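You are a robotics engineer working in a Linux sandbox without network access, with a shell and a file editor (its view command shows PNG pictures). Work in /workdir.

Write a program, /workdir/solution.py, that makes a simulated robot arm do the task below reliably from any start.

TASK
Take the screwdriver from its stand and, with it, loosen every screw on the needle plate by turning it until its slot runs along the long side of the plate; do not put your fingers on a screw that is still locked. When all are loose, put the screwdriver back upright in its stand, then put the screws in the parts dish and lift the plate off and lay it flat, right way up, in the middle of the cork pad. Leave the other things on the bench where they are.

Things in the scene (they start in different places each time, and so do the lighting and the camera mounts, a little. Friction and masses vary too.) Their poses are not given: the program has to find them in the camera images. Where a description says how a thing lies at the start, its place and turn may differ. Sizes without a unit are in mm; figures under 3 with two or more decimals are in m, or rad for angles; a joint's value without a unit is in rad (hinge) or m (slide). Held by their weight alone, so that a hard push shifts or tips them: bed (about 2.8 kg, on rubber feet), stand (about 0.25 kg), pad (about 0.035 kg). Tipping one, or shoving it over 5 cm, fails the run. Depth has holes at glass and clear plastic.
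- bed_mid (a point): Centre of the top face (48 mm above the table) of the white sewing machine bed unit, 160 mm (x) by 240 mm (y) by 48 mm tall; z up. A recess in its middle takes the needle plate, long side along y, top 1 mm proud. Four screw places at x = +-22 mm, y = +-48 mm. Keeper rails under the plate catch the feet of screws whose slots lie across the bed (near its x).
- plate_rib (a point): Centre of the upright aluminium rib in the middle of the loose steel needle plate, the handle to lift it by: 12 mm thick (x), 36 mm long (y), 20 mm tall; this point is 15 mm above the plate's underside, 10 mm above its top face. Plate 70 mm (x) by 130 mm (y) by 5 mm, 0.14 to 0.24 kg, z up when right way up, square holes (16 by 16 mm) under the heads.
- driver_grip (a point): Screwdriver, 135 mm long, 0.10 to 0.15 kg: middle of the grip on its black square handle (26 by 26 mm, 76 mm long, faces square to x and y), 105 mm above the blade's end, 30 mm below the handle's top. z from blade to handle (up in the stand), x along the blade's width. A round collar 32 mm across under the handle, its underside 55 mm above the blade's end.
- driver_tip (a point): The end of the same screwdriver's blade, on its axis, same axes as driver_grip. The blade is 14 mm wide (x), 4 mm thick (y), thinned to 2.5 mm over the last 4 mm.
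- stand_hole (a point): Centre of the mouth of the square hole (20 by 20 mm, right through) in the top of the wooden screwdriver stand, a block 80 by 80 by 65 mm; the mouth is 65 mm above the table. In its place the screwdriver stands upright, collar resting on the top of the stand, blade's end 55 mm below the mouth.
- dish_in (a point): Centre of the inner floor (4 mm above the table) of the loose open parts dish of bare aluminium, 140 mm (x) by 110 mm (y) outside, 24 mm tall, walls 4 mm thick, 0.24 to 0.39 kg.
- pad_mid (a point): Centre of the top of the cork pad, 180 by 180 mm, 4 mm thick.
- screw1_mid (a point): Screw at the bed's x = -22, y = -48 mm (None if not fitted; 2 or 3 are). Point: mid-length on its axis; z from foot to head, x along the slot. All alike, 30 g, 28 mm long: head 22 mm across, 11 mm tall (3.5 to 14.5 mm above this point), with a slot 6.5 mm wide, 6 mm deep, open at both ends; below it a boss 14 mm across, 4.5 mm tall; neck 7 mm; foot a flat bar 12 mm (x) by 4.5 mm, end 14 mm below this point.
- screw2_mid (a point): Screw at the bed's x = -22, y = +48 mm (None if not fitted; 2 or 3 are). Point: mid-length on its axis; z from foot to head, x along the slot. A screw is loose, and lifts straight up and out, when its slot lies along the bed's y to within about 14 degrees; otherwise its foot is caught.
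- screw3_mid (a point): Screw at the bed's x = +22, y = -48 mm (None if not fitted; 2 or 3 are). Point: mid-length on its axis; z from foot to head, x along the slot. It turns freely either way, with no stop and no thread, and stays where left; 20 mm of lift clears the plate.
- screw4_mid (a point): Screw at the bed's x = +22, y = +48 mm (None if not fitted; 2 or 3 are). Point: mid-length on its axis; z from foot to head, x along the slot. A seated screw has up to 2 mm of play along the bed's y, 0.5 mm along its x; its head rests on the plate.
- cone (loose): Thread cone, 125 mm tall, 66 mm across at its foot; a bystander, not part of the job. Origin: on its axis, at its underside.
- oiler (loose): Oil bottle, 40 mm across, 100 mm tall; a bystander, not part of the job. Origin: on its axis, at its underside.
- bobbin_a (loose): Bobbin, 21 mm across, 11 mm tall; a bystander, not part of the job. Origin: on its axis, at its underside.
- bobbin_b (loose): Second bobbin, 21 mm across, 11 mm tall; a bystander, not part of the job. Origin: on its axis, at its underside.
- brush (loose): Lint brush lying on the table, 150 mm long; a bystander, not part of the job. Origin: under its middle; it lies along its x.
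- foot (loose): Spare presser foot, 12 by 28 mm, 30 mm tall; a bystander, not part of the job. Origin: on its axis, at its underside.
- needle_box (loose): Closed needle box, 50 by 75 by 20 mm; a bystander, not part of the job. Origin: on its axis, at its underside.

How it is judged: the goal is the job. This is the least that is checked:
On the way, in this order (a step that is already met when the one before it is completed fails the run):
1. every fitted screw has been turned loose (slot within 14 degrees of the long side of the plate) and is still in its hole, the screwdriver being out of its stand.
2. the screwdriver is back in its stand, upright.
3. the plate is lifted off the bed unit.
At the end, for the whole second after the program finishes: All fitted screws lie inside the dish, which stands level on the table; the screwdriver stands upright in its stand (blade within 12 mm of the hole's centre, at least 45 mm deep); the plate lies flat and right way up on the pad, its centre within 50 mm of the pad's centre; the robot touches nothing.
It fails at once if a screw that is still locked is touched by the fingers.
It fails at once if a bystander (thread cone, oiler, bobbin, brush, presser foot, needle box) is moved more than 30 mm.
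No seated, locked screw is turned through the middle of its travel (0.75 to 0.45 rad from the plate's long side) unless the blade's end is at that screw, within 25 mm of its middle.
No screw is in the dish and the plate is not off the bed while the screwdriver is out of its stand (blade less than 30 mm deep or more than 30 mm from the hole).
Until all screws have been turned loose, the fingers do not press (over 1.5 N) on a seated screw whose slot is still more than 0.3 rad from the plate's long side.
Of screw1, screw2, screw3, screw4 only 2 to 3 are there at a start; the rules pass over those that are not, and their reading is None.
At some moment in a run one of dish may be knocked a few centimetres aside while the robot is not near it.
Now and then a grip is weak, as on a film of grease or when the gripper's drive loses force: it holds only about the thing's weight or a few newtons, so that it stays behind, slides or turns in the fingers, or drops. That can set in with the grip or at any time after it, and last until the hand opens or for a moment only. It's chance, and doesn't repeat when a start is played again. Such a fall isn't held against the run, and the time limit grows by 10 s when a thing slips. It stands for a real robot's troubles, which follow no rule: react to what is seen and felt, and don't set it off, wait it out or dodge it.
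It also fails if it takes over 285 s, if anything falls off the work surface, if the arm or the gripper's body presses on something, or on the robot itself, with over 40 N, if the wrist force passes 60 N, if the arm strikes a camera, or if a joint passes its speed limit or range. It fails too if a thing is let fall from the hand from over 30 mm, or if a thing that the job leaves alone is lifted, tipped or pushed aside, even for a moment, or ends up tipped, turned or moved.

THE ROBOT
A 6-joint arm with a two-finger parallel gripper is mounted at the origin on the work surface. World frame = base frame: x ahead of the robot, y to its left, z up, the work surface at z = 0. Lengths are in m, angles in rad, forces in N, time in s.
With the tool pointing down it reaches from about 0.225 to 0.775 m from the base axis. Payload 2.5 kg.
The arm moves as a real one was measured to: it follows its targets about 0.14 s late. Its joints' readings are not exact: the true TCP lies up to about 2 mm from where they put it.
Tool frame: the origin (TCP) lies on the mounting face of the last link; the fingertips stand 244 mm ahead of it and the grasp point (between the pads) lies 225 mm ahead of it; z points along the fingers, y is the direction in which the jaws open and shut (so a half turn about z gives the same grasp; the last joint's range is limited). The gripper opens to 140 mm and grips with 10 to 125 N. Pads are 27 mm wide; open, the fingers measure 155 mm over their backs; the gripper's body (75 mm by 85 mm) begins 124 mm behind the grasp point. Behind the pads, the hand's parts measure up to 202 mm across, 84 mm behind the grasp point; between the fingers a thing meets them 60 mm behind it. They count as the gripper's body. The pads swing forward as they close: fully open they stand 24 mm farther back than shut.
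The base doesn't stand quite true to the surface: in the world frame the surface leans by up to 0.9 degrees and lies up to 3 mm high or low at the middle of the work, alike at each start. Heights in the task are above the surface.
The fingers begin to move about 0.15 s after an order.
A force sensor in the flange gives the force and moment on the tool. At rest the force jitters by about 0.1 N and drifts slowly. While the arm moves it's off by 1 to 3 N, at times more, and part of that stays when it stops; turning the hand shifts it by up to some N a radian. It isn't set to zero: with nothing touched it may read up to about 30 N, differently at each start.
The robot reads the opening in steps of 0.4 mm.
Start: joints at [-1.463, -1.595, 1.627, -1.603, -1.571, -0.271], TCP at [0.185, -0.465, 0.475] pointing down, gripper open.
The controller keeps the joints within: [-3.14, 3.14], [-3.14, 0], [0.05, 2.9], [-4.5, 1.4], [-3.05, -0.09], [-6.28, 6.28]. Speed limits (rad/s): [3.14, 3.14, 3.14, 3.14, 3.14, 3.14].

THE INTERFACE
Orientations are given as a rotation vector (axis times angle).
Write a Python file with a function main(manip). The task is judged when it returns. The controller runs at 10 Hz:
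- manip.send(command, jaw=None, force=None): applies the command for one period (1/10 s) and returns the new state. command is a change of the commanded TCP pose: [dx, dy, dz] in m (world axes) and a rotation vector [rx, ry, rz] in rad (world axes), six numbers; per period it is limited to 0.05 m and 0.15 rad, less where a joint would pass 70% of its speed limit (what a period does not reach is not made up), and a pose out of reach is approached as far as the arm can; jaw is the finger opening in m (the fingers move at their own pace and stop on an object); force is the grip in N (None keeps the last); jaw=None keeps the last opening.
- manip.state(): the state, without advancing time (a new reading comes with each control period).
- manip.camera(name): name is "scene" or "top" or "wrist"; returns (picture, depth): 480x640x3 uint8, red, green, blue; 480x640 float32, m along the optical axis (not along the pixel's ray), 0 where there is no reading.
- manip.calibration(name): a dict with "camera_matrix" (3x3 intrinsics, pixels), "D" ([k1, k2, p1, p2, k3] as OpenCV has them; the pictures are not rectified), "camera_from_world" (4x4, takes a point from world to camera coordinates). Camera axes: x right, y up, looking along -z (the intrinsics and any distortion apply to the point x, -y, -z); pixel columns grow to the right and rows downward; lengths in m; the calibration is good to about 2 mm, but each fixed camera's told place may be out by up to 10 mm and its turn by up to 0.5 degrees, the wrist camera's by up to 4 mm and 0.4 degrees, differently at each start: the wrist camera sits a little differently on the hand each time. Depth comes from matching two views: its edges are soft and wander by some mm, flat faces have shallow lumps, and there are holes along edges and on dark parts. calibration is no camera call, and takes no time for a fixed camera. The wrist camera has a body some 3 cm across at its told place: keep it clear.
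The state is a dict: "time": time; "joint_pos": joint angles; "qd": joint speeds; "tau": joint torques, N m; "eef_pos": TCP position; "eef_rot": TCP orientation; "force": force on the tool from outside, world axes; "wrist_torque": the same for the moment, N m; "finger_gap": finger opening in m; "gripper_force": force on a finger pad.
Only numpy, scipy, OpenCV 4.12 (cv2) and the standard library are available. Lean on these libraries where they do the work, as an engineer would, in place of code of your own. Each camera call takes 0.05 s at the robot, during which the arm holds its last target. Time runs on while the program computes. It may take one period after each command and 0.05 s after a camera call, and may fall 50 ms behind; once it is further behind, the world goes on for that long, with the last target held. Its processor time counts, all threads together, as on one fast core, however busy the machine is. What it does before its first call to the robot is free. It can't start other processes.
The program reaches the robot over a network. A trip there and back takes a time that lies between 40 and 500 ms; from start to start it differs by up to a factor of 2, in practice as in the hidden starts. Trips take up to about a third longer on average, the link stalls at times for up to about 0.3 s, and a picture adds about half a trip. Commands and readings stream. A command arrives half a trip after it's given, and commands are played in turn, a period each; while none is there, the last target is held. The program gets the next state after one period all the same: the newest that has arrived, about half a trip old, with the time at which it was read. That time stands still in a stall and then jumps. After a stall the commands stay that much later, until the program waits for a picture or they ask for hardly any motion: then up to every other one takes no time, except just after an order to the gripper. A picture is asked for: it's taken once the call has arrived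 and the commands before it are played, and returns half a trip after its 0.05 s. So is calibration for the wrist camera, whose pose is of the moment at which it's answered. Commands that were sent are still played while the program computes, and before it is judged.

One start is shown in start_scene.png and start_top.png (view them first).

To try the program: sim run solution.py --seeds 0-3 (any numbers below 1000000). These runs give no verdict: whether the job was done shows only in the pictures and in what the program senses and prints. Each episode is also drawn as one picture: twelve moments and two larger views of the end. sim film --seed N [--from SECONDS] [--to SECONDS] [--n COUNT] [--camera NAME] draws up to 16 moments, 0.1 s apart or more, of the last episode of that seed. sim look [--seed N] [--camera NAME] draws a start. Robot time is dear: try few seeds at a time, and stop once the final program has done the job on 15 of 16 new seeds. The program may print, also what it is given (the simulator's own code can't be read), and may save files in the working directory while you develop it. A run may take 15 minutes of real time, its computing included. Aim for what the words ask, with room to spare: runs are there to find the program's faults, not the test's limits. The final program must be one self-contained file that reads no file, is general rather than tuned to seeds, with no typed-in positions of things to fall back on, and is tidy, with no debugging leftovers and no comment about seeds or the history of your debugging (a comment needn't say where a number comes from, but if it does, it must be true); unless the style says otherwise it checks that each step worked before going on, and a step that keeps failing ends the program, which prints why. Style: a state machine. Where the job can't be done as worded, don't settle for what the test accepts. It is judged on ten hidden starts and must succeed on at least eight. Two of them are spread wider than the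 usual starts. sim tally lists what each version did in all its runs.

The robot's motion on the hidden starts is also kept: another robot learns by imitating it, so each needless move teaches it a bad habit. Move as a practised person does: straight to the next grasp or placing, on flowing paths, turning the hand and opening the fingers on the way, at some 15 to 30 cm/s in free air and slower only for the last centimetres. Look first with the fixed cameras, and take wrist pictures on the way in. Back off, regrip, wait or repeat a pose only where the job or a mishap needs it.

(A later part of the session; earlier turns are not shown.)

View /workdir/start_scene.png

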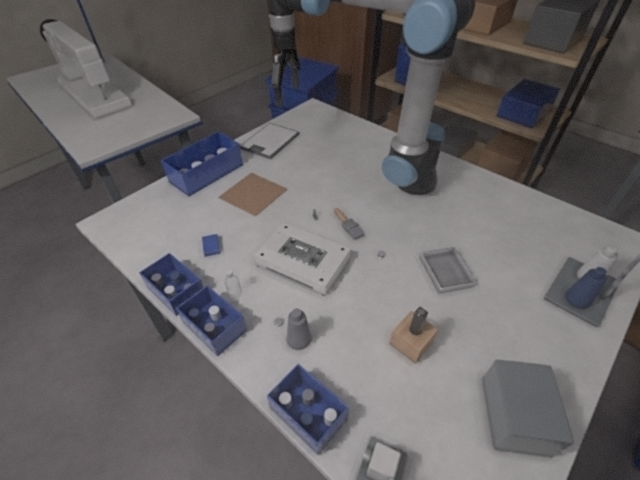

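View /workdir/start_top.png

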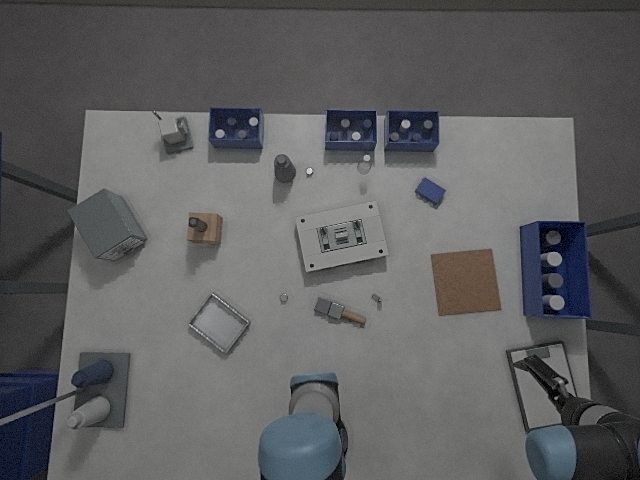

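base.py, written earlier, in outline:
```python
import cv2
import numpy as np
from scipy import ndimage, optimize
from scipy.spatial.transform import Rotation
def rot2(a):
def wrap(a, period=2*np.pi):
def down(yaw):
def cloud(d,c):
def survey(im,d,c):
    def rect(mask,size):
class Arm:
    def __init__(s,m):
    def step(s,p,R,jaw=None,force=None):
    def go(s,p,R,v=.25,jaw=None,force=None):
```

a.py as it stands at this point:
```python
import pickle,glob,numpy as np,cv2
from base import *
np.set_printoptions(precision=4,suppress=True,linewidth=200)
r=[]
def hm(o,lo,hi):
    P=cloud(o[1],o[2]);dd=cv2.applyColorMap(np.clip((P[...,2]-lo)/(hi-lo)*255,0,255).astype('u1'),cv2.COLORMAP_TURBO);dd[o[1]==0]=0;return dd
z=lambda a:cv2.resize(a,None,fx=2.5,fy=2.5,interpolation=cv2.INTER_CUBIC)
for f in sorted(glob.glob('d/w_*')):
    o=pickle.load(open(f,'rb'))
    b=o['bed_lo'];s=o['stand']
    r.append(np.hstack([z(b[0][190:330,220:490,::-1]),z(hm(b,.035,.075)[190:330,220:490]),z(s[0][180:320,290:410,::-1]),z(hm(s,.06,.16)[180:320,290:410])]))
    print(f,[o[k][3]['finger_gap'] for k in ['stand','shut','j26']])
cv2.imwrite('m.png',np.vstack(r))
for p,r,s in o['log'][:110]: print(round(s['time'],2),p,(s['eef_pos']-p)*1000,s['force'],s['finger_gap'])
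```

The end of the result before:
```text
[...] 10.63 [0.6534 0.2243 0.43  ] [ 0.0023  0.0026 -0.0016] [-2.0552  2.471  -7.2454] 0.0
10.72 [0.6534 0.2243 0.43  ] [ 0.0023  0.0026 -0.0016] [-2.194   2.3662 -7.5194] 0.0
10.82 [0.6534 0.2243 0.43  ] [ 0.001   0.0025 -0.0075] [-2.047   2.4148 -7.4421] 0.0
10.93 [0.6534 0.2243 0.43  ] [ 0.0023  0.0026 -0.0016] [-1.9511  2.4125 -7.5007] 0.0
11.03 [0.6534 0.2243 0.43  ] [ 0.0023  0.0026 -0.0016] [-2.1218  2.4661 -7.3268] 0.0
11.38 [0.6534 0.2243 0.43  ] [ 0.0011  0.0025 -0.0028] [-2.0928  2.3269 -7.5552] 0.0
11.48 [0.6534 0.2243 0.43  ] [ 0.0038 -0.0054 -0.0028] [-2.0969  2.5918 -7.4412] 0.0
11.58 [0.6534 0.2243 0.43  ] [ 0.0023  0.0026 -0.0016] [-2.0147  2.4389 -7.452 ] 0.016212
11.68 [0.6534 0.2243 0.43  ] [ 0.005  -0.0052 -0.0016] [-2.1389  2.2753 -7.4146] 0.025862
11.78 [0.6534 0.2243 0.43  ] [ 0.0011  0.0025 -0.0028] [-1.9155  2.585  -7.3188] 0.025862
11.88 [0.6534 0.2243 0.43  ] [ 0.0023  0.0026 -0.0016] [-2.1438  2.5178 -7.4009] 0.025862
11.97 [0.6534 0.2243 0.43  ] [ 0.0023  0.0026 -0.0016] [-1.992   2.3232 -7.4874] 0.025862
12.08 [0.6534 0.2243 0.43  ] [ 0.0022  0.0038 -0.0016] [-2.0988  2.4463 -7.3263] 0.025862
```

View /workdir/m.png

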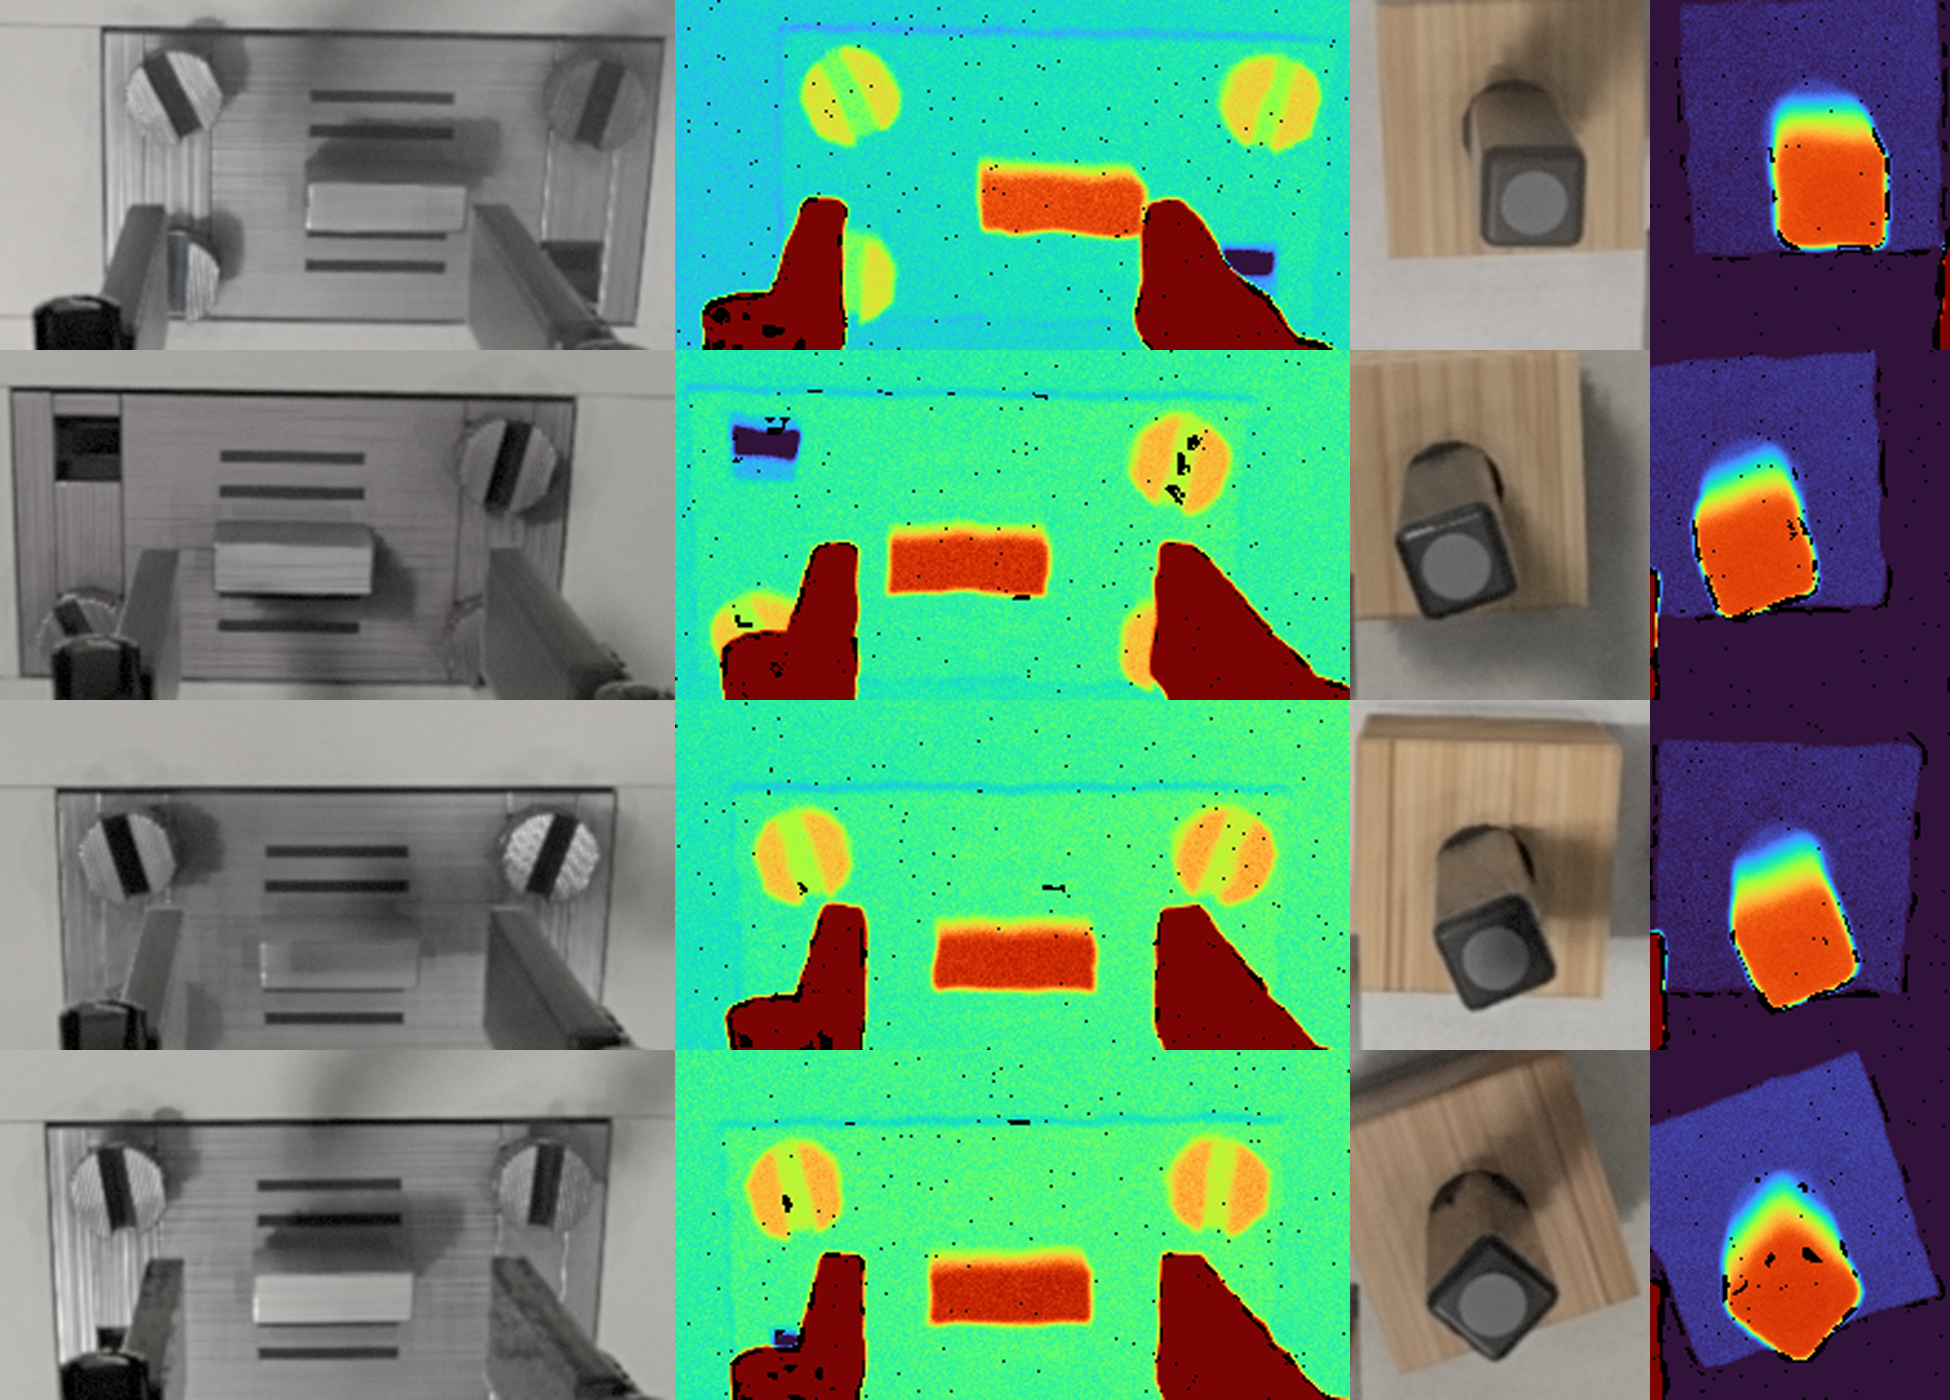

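```bash
cd /workdir; cat > a.py <<E
import pickle,glob,numpy as np,cv2
from base import *
np.set_printoptions(precision=2,suppress=True,linewidth=200)
r=[]
for f in sorted(glob.glob('d/w_*')):
    o=pickle.load(open(f,'rb'))
    zs=[]
    for k in ['bed_hi','bed_lo']:
        P=cloud(o[k][1],o[k][2]);m=(abs(P[...,2]-.048)<.007)&(o[k][1]>0);Q=P[m];A=np.c_[Q[:,:2]-o[k][3]['eef_pos'][:2],np.ones(len(Q))]
        w=np.linalg.lstsq(A,Q[:,2],rcond=None)[0];e=Q[:,2]-A@w;kk=abs(e)<.001;w=np.linalg.lstsq(A[kk],Q[kk,2],rcond=None)[0];print(k,w*1000)
    row=[]
    for k in ['start','stand','j26']:
        im,d,c,s=o[k];P=cloud(d,c);R=Rotation.from_rotvec(s['eef_rot']).as_matrix();Q=((P-s['eef_pos'])@R)[(d>0)&(d<.26)]*1000
        Q=Q[Q[:,2]<250];g=s['finger_gap']*500
        out=[]
        for sg in (1,-1):
            q=Q[(sg*Q[:,1]>g-6)&(sg*Q[:,1]<g+14)];zt=np.percentile(q[:,2],99.5)
            q=q[(q[:,2]>zt-45)]
            inner=q[(abs(q[:,0])<7)&(q[:,2]<zt-5)];side=q[(q[:,0]>9)&(q[:,2]<zt-5)]
            out.append([zt,np.median(inner[:,1])-sg*g if len(inner) else 0,len(inner),np.percentile(side[:,0],80)])
        print(f,k,np.array(out).ravel())
        I=np.zeros((400,600,3),'u1');u=(Q[:,1]*2.5+300).astype(int).clip(0,599);v=((Q[:,2]-100)*2.5).astype(int).clip(0,399)
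        I[v,u]=cv2.applyColorMap(((Q[:,0]+20)*5).clip(0,255).astype('u1')[:,None],cv2.COLORMAP_TURBO)[:,0];row.append(I)
    r.append(np.hstack(row))
cv2.imwrite('m.png',np.vstack(r[:3]))
E
python3 a.py
```

View /workdir/m.png

```text
bed_hi [  7.34 -11.12  47.29]
bed_lo [  6.82 -11.66  47.28]
d/w_4337.pkl start [ 225.71   -1.88 1200.     10.58  221.95   -1.88  926.     10.15]
d/w_4337.pkl stand [241.78  -1.91 575.    10.22 238.27  -2.28 208.    10.46]
d/w_4337.pkl j26 [239.63  -1.62 437.    10.44 237.36  -2.53  37.    10.45]
bed_hi [  4.78 -10.25  49.55]
bed_lo [  5.1  -10.35  49.41]
d/w_4567.pkl start [ 223.58    0.56 1284.     12.17  219.46    0.91  907.     12.12]
d/w_4567.pkl stand [239.53   0.63 612.    12.3  238.69   0.45 152.    12.48]
d/w_4567.pkl j26 [238.47   0.89 409.    12.16 236.25   1.07  37.    12.09]
bed_hi [  5.39 -16.44  50.11]
bed_lo [  5.16 -16.64  49.92]
d/w_5551.pkl start [ 225.36    1.26 1253.      9.36  221.78    1.49  930.      9.54]
d/w_5551.pkl stand [239.18   1.44 633.     9.21 238.87   1.54 176.     9.49]
d/w_5551.pkl j26 [238.19   1.55 511.     9.38 237.44   1.    58.     9.51]
bed_hi [ 6.08 -8.14 50.34]
bed_lo [ 5.75 -8.42 50.38]
d/w_6188.pkl start [ 223.24    1.79 1338.     10.34  222.23    1.76  874.      9.91]
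d/w_6188.pkl stand [239.75   1.91 644.     9.77 239.62   1.67 152.     9.72]
d/w_6188.pkl j26 [240.08   2.08 455.     9.7  238.36  -5.1   53.     9.77]
```

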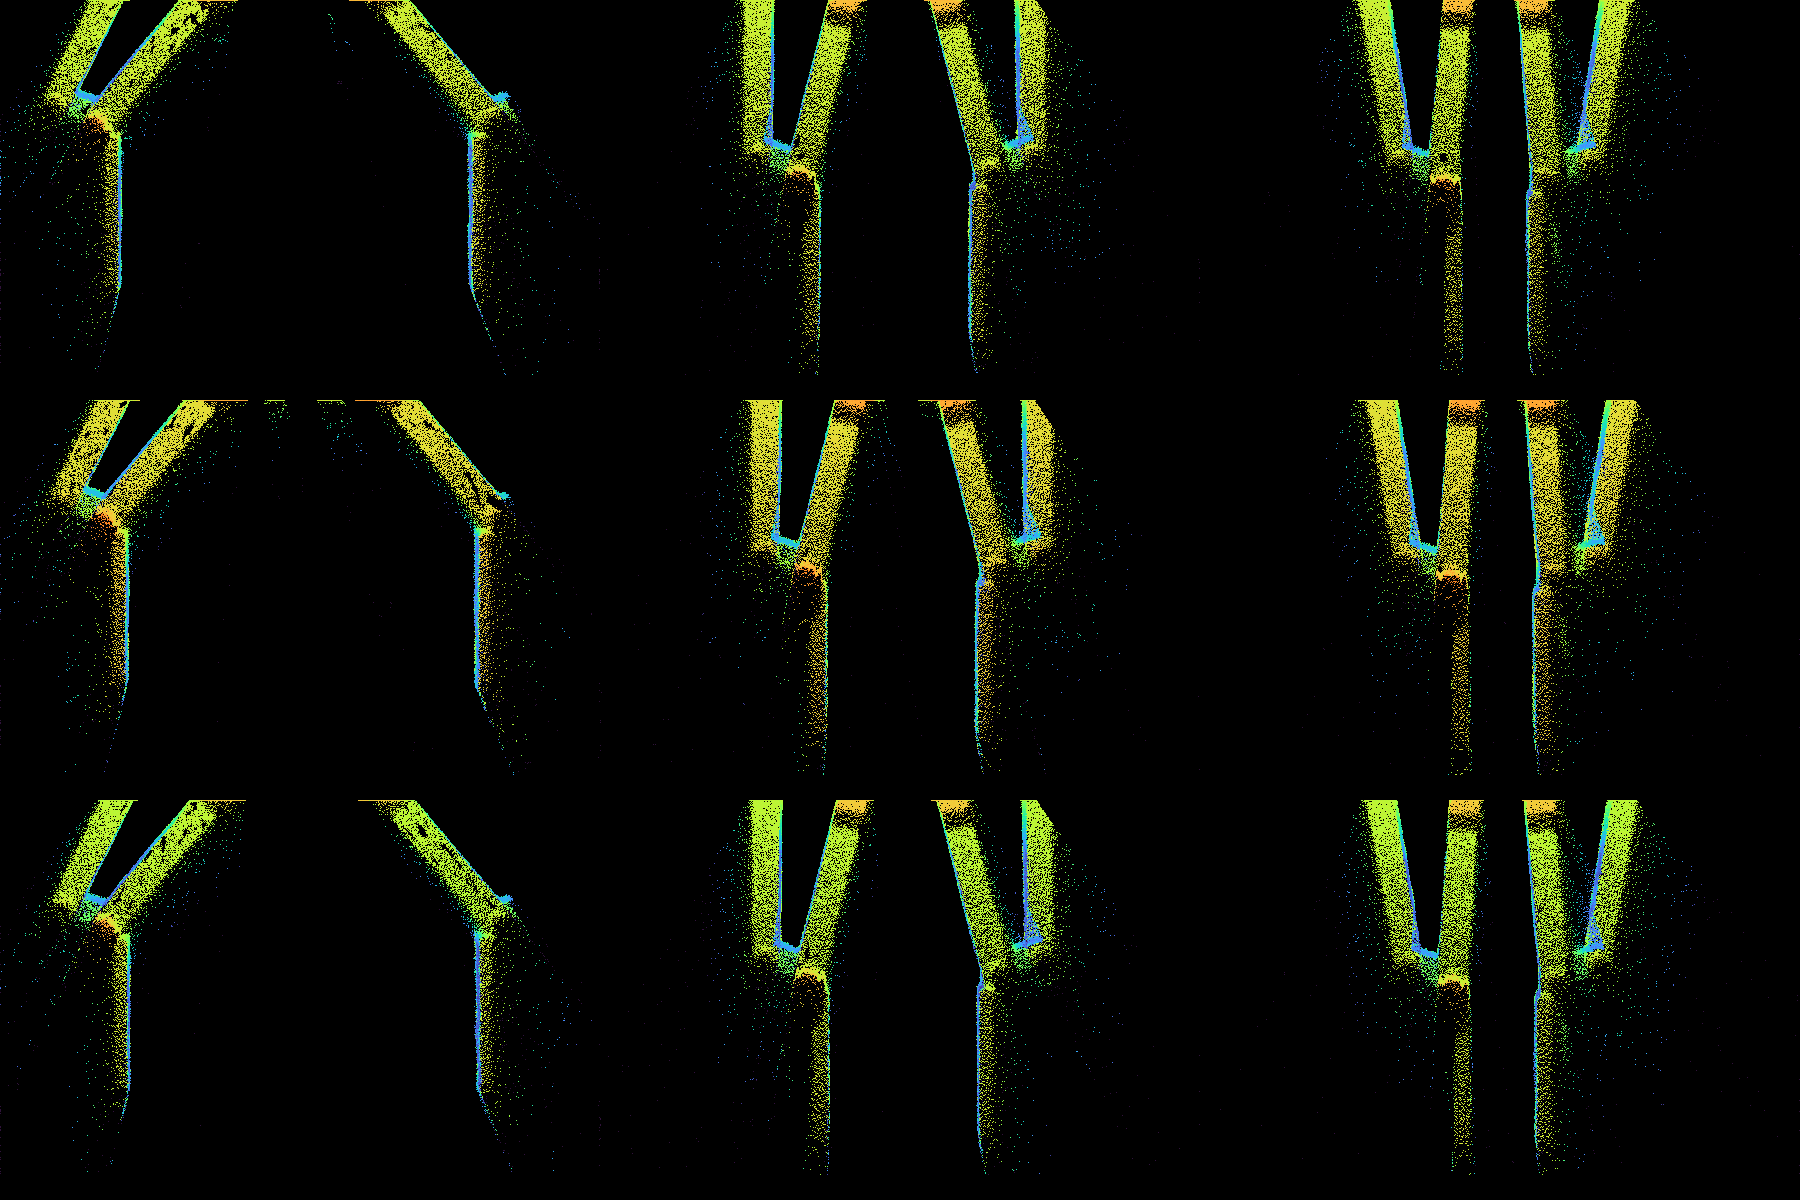

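```bash
cd /workdir; cat > a.py <<E
import pickle,glob,numpy as np,cv2
from base import *
r=[]
for f in sorted(glob.glob('d/f*'))[:6]:
    o=pickle.load(open(f,'rb'));im,d,c=o['wrist'];s=o['s']
    R=Rotation.from_rotvec(s['eef_rot']).as_matrix()
    def pr(q):
        p=(np.array(q)/1000@R.T+s['eef_pos'])@c['camera_from_world'][:3,:3].T+c['camera_from_world'][:3,3]
        return cv2.projectPoints(p*[1,-1,-1],np.zeros(3),np.zeros(3),c['camera_matrix'],c['D'])[0][:,0]
    Z=4;I=cv2.resize(im[...,::-1],None,fx=Z,fy=Z,interpolation=cv2.INTER_CUBIC)
    for sg in (1,-1):
        for y in (70,77.5):
            q=pr([[13.5,sg*y,160],[13.5,sg*y,220],[-13.5,sg*y,220],[-13.5,sg*y,160]])
            cv2.polylines(I,[((q+.5)*Z).astype('i4')],True,(0,0,255),1)
    r.append(np.hstack([I[270*Z:420*Z,120*Z:230*Z],I[270*Z:420*Z,490*Z:620*Z]]))
cv2.imwrite('m.png',np.vstack([np.hstack(r[i:i+2]) for i in (0,2,4)]))
E
python3 a.py
```

View /workdir/m.png

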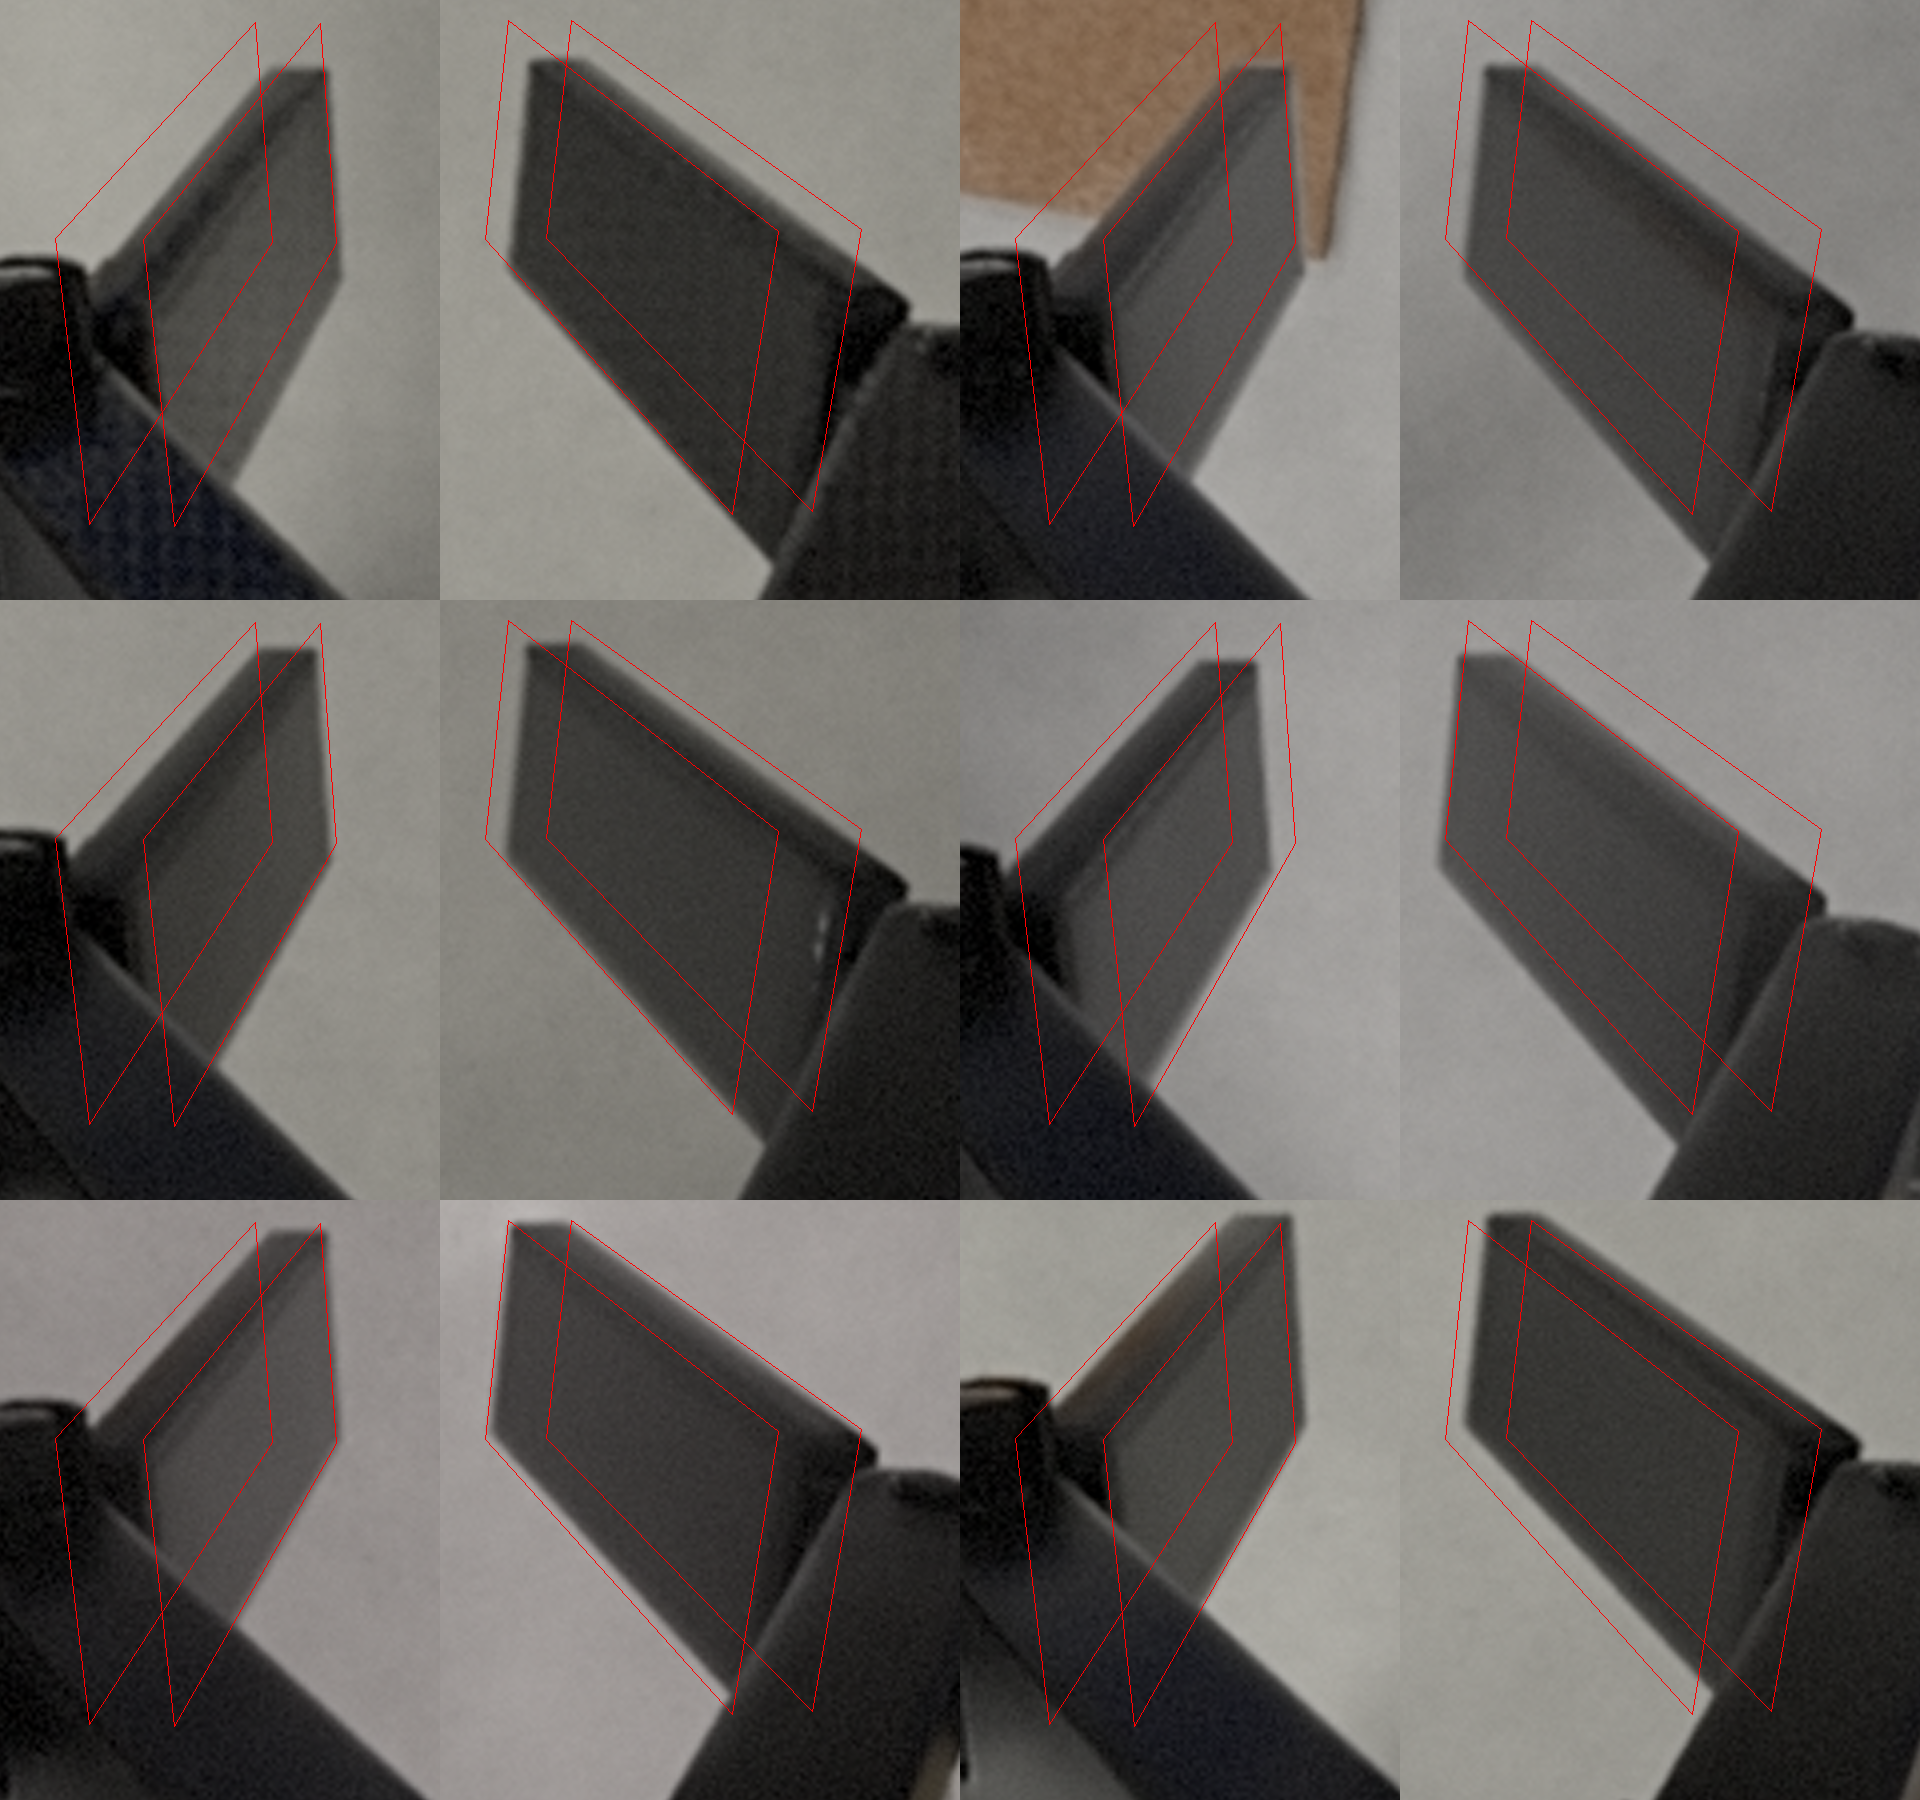

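```bash
cd /workdir; cat > a.py <<E
import pickle,glob,numpy as np,cv2
from base import *
np.set_printoptions(precision=2,suppress=True,linewidth=200)
def fit(gray,model,x,reach):
    for r in reach:
        a,b=model(x);t=b-a;n=np.c_[t[:,1],-t[:,0]]/np.linalg.norm(t,axis=1)[:,None]
        s=np.arange(-r,r+.01,.25);q=(a[:,None]+s[:,None]*n[:,None]).astype('f4')
        g=np.gradient(cv2.remap(gray,q,None,cv2.INTER_CUBIC),axis=1)
        e=a+s[g.argmax(1)][:,None]*n
        sol=optimize.least_squares(lambda x:((model(x)[0]-e)*n).sum(1),x,loss='cauchy',f_scale=.5,diff_step=None);x=sol.x
    return x,np.median(abs(sol.fun))
D=[(pickle.load(open(f,'rb'))) for f in sorted(glob.glob('d/f*'))];D=[(*o['wrist'],o['s']) for o in D]
for im,d,c,s in D:
    R=Rotation.from_rotvec(s['eef_rot']).as_matrix()
    def pr(q):
        p=(np.array(q)/1000@R.T+s['eef_pos'])@c['camera_from_world'][:3,:3].T+c['camera_from_world'][:3,3]
        return cv2.projectPoints(p*[1,-1,-1],np.zeros(3),np.zeros(3),c['camera_matrix'],c['D'])[0][:,0]
    def model(x):
        w,th=x[4:6];A=[];B=[]
        for sg in (1,-1):
            C=np.array([[w,70+th,185],[w,70+th,220],[w,70,220],[-w,70,220],[-w,70,185]])*[1,sg,1]
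            if sg<0:C=C[::-1]
            for p,q,n in zip(C[:-1],C[1:],(12,6,6,12) if 0 else (12,12,12,12)):
                u=np.linspace(.2,.8,n)[:,None];A.append(p+u*(q-p));B.append(p+(u+.01)*(q-p))
        Rz=Rotation.from_euler('z',x[3],degrees=True).as_matrix()
        return pr(np.vstack(A)@Rz.T+x[:3]),pr(np.vstack(B)@Rz.T+x[:3])
    g=cv2.GaussianBlur(im.astype('f4').mean(2),(0,0),.8)
    a,b=model(np.array([0,0,0,0,11,7.]))
    x,e=fit(-g,model,np.array([0,0,0,0,11,7.]),(14,5,3))
    P=cloud(d,c);Q=((P-s['eef_pos'])@R)[(d>0)&(d<.26)]*1000;Q=Q[(Q[:,2]>170)&(Q[:,2]<210)&(abs(Q[:,1])<80)]
    i=Q[abs(Q[:,0]-x[0])<7];y1=np.median(i[i[:,1]>0,1]);y2=np.median(i[i[:,1]<0,1])
    sd=Q[(abs(abs(Q[:,1]-x[1])-73.7)<1.5)]
    print(x,round(e,2),'depth y',np.array([(y1+y2)/2,y1-y2,np.median(sd[:,0])-x[0]]))
E
python3 a.py; sed -i 's/fit(-g/fit(g/' a.py; echo; python3 a.py
```

```text
[-3.14  1.45 -3.85 -0.35 12.85  6.48] 0.25 depth y [  1.89 140.21  12.91]
[-3.86  1.21 -3.15  0.09 12.99  6.32] 0.25 depth y [  1.36 139.88  13.06]
[-0.87  0.54 -4.78 -0.06 12.87  6.51] 0.2 depth y [  0.8  139.93  12.89]
[-2.54 -2.2  -3.56 -0.22 12.86  6.54] 0.22 depth y [ -1.97 140.15  12.6 ]
[ 0.    0.54  0.11 -0.22 12.95  6.25] 0.16 depth y [  0.58 139.68  12.96]
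[ 1.84  1.61 -1.12  0.15 12.91  6.48] 0.16 depth y [  1.48 139.8   13.1 ]
[-1.27  1.6  -5.63 -0.2  12.79  6.64] 0.13 depth y [  1.91 139.94  13.08]
[-1.22 -0.34 -4.15 -0.23 12.97  6.36] 0.3 depth y [ -0.35 139.62  13.08]

[ 0.18  2.08  1.8  -0.27  9.74  9.22] 0.73 depth y [  1.89 140.27   9.58]
[-3.14  5.63  2.18  3.44  7.45 17.99] 0.89 depth y [  1.38 139.9    1.22]
[-0.16  1.    0.67 -0.06  8.18  1.26] 0.51 depth y [  0.8  139.91  12.13]
[ 0.02 -1.91  1.5  -0.06 10.75  8.5 ] 0.39 depth y [ -1.97 140.17  10.04]
[-3.61  2.5   0.34  1.64 11.73  4.14] 0.5 depth y [  0.61 139.6   16.31]
[-1.74 -0.1  -0.84 -1.65 12.43  0.97] 0.21 depth y [  1.51 139.76  16.36]
[-2.28  2.08 -0.47  0.59 13.67 -2.2 ] 0.41 depth y [  1.91 139.94  14.09]
[-7.17  2.32  9.65  0.98 10.58  6.18] 0.63 depth y [ -0.34 139.7    9.04]
```

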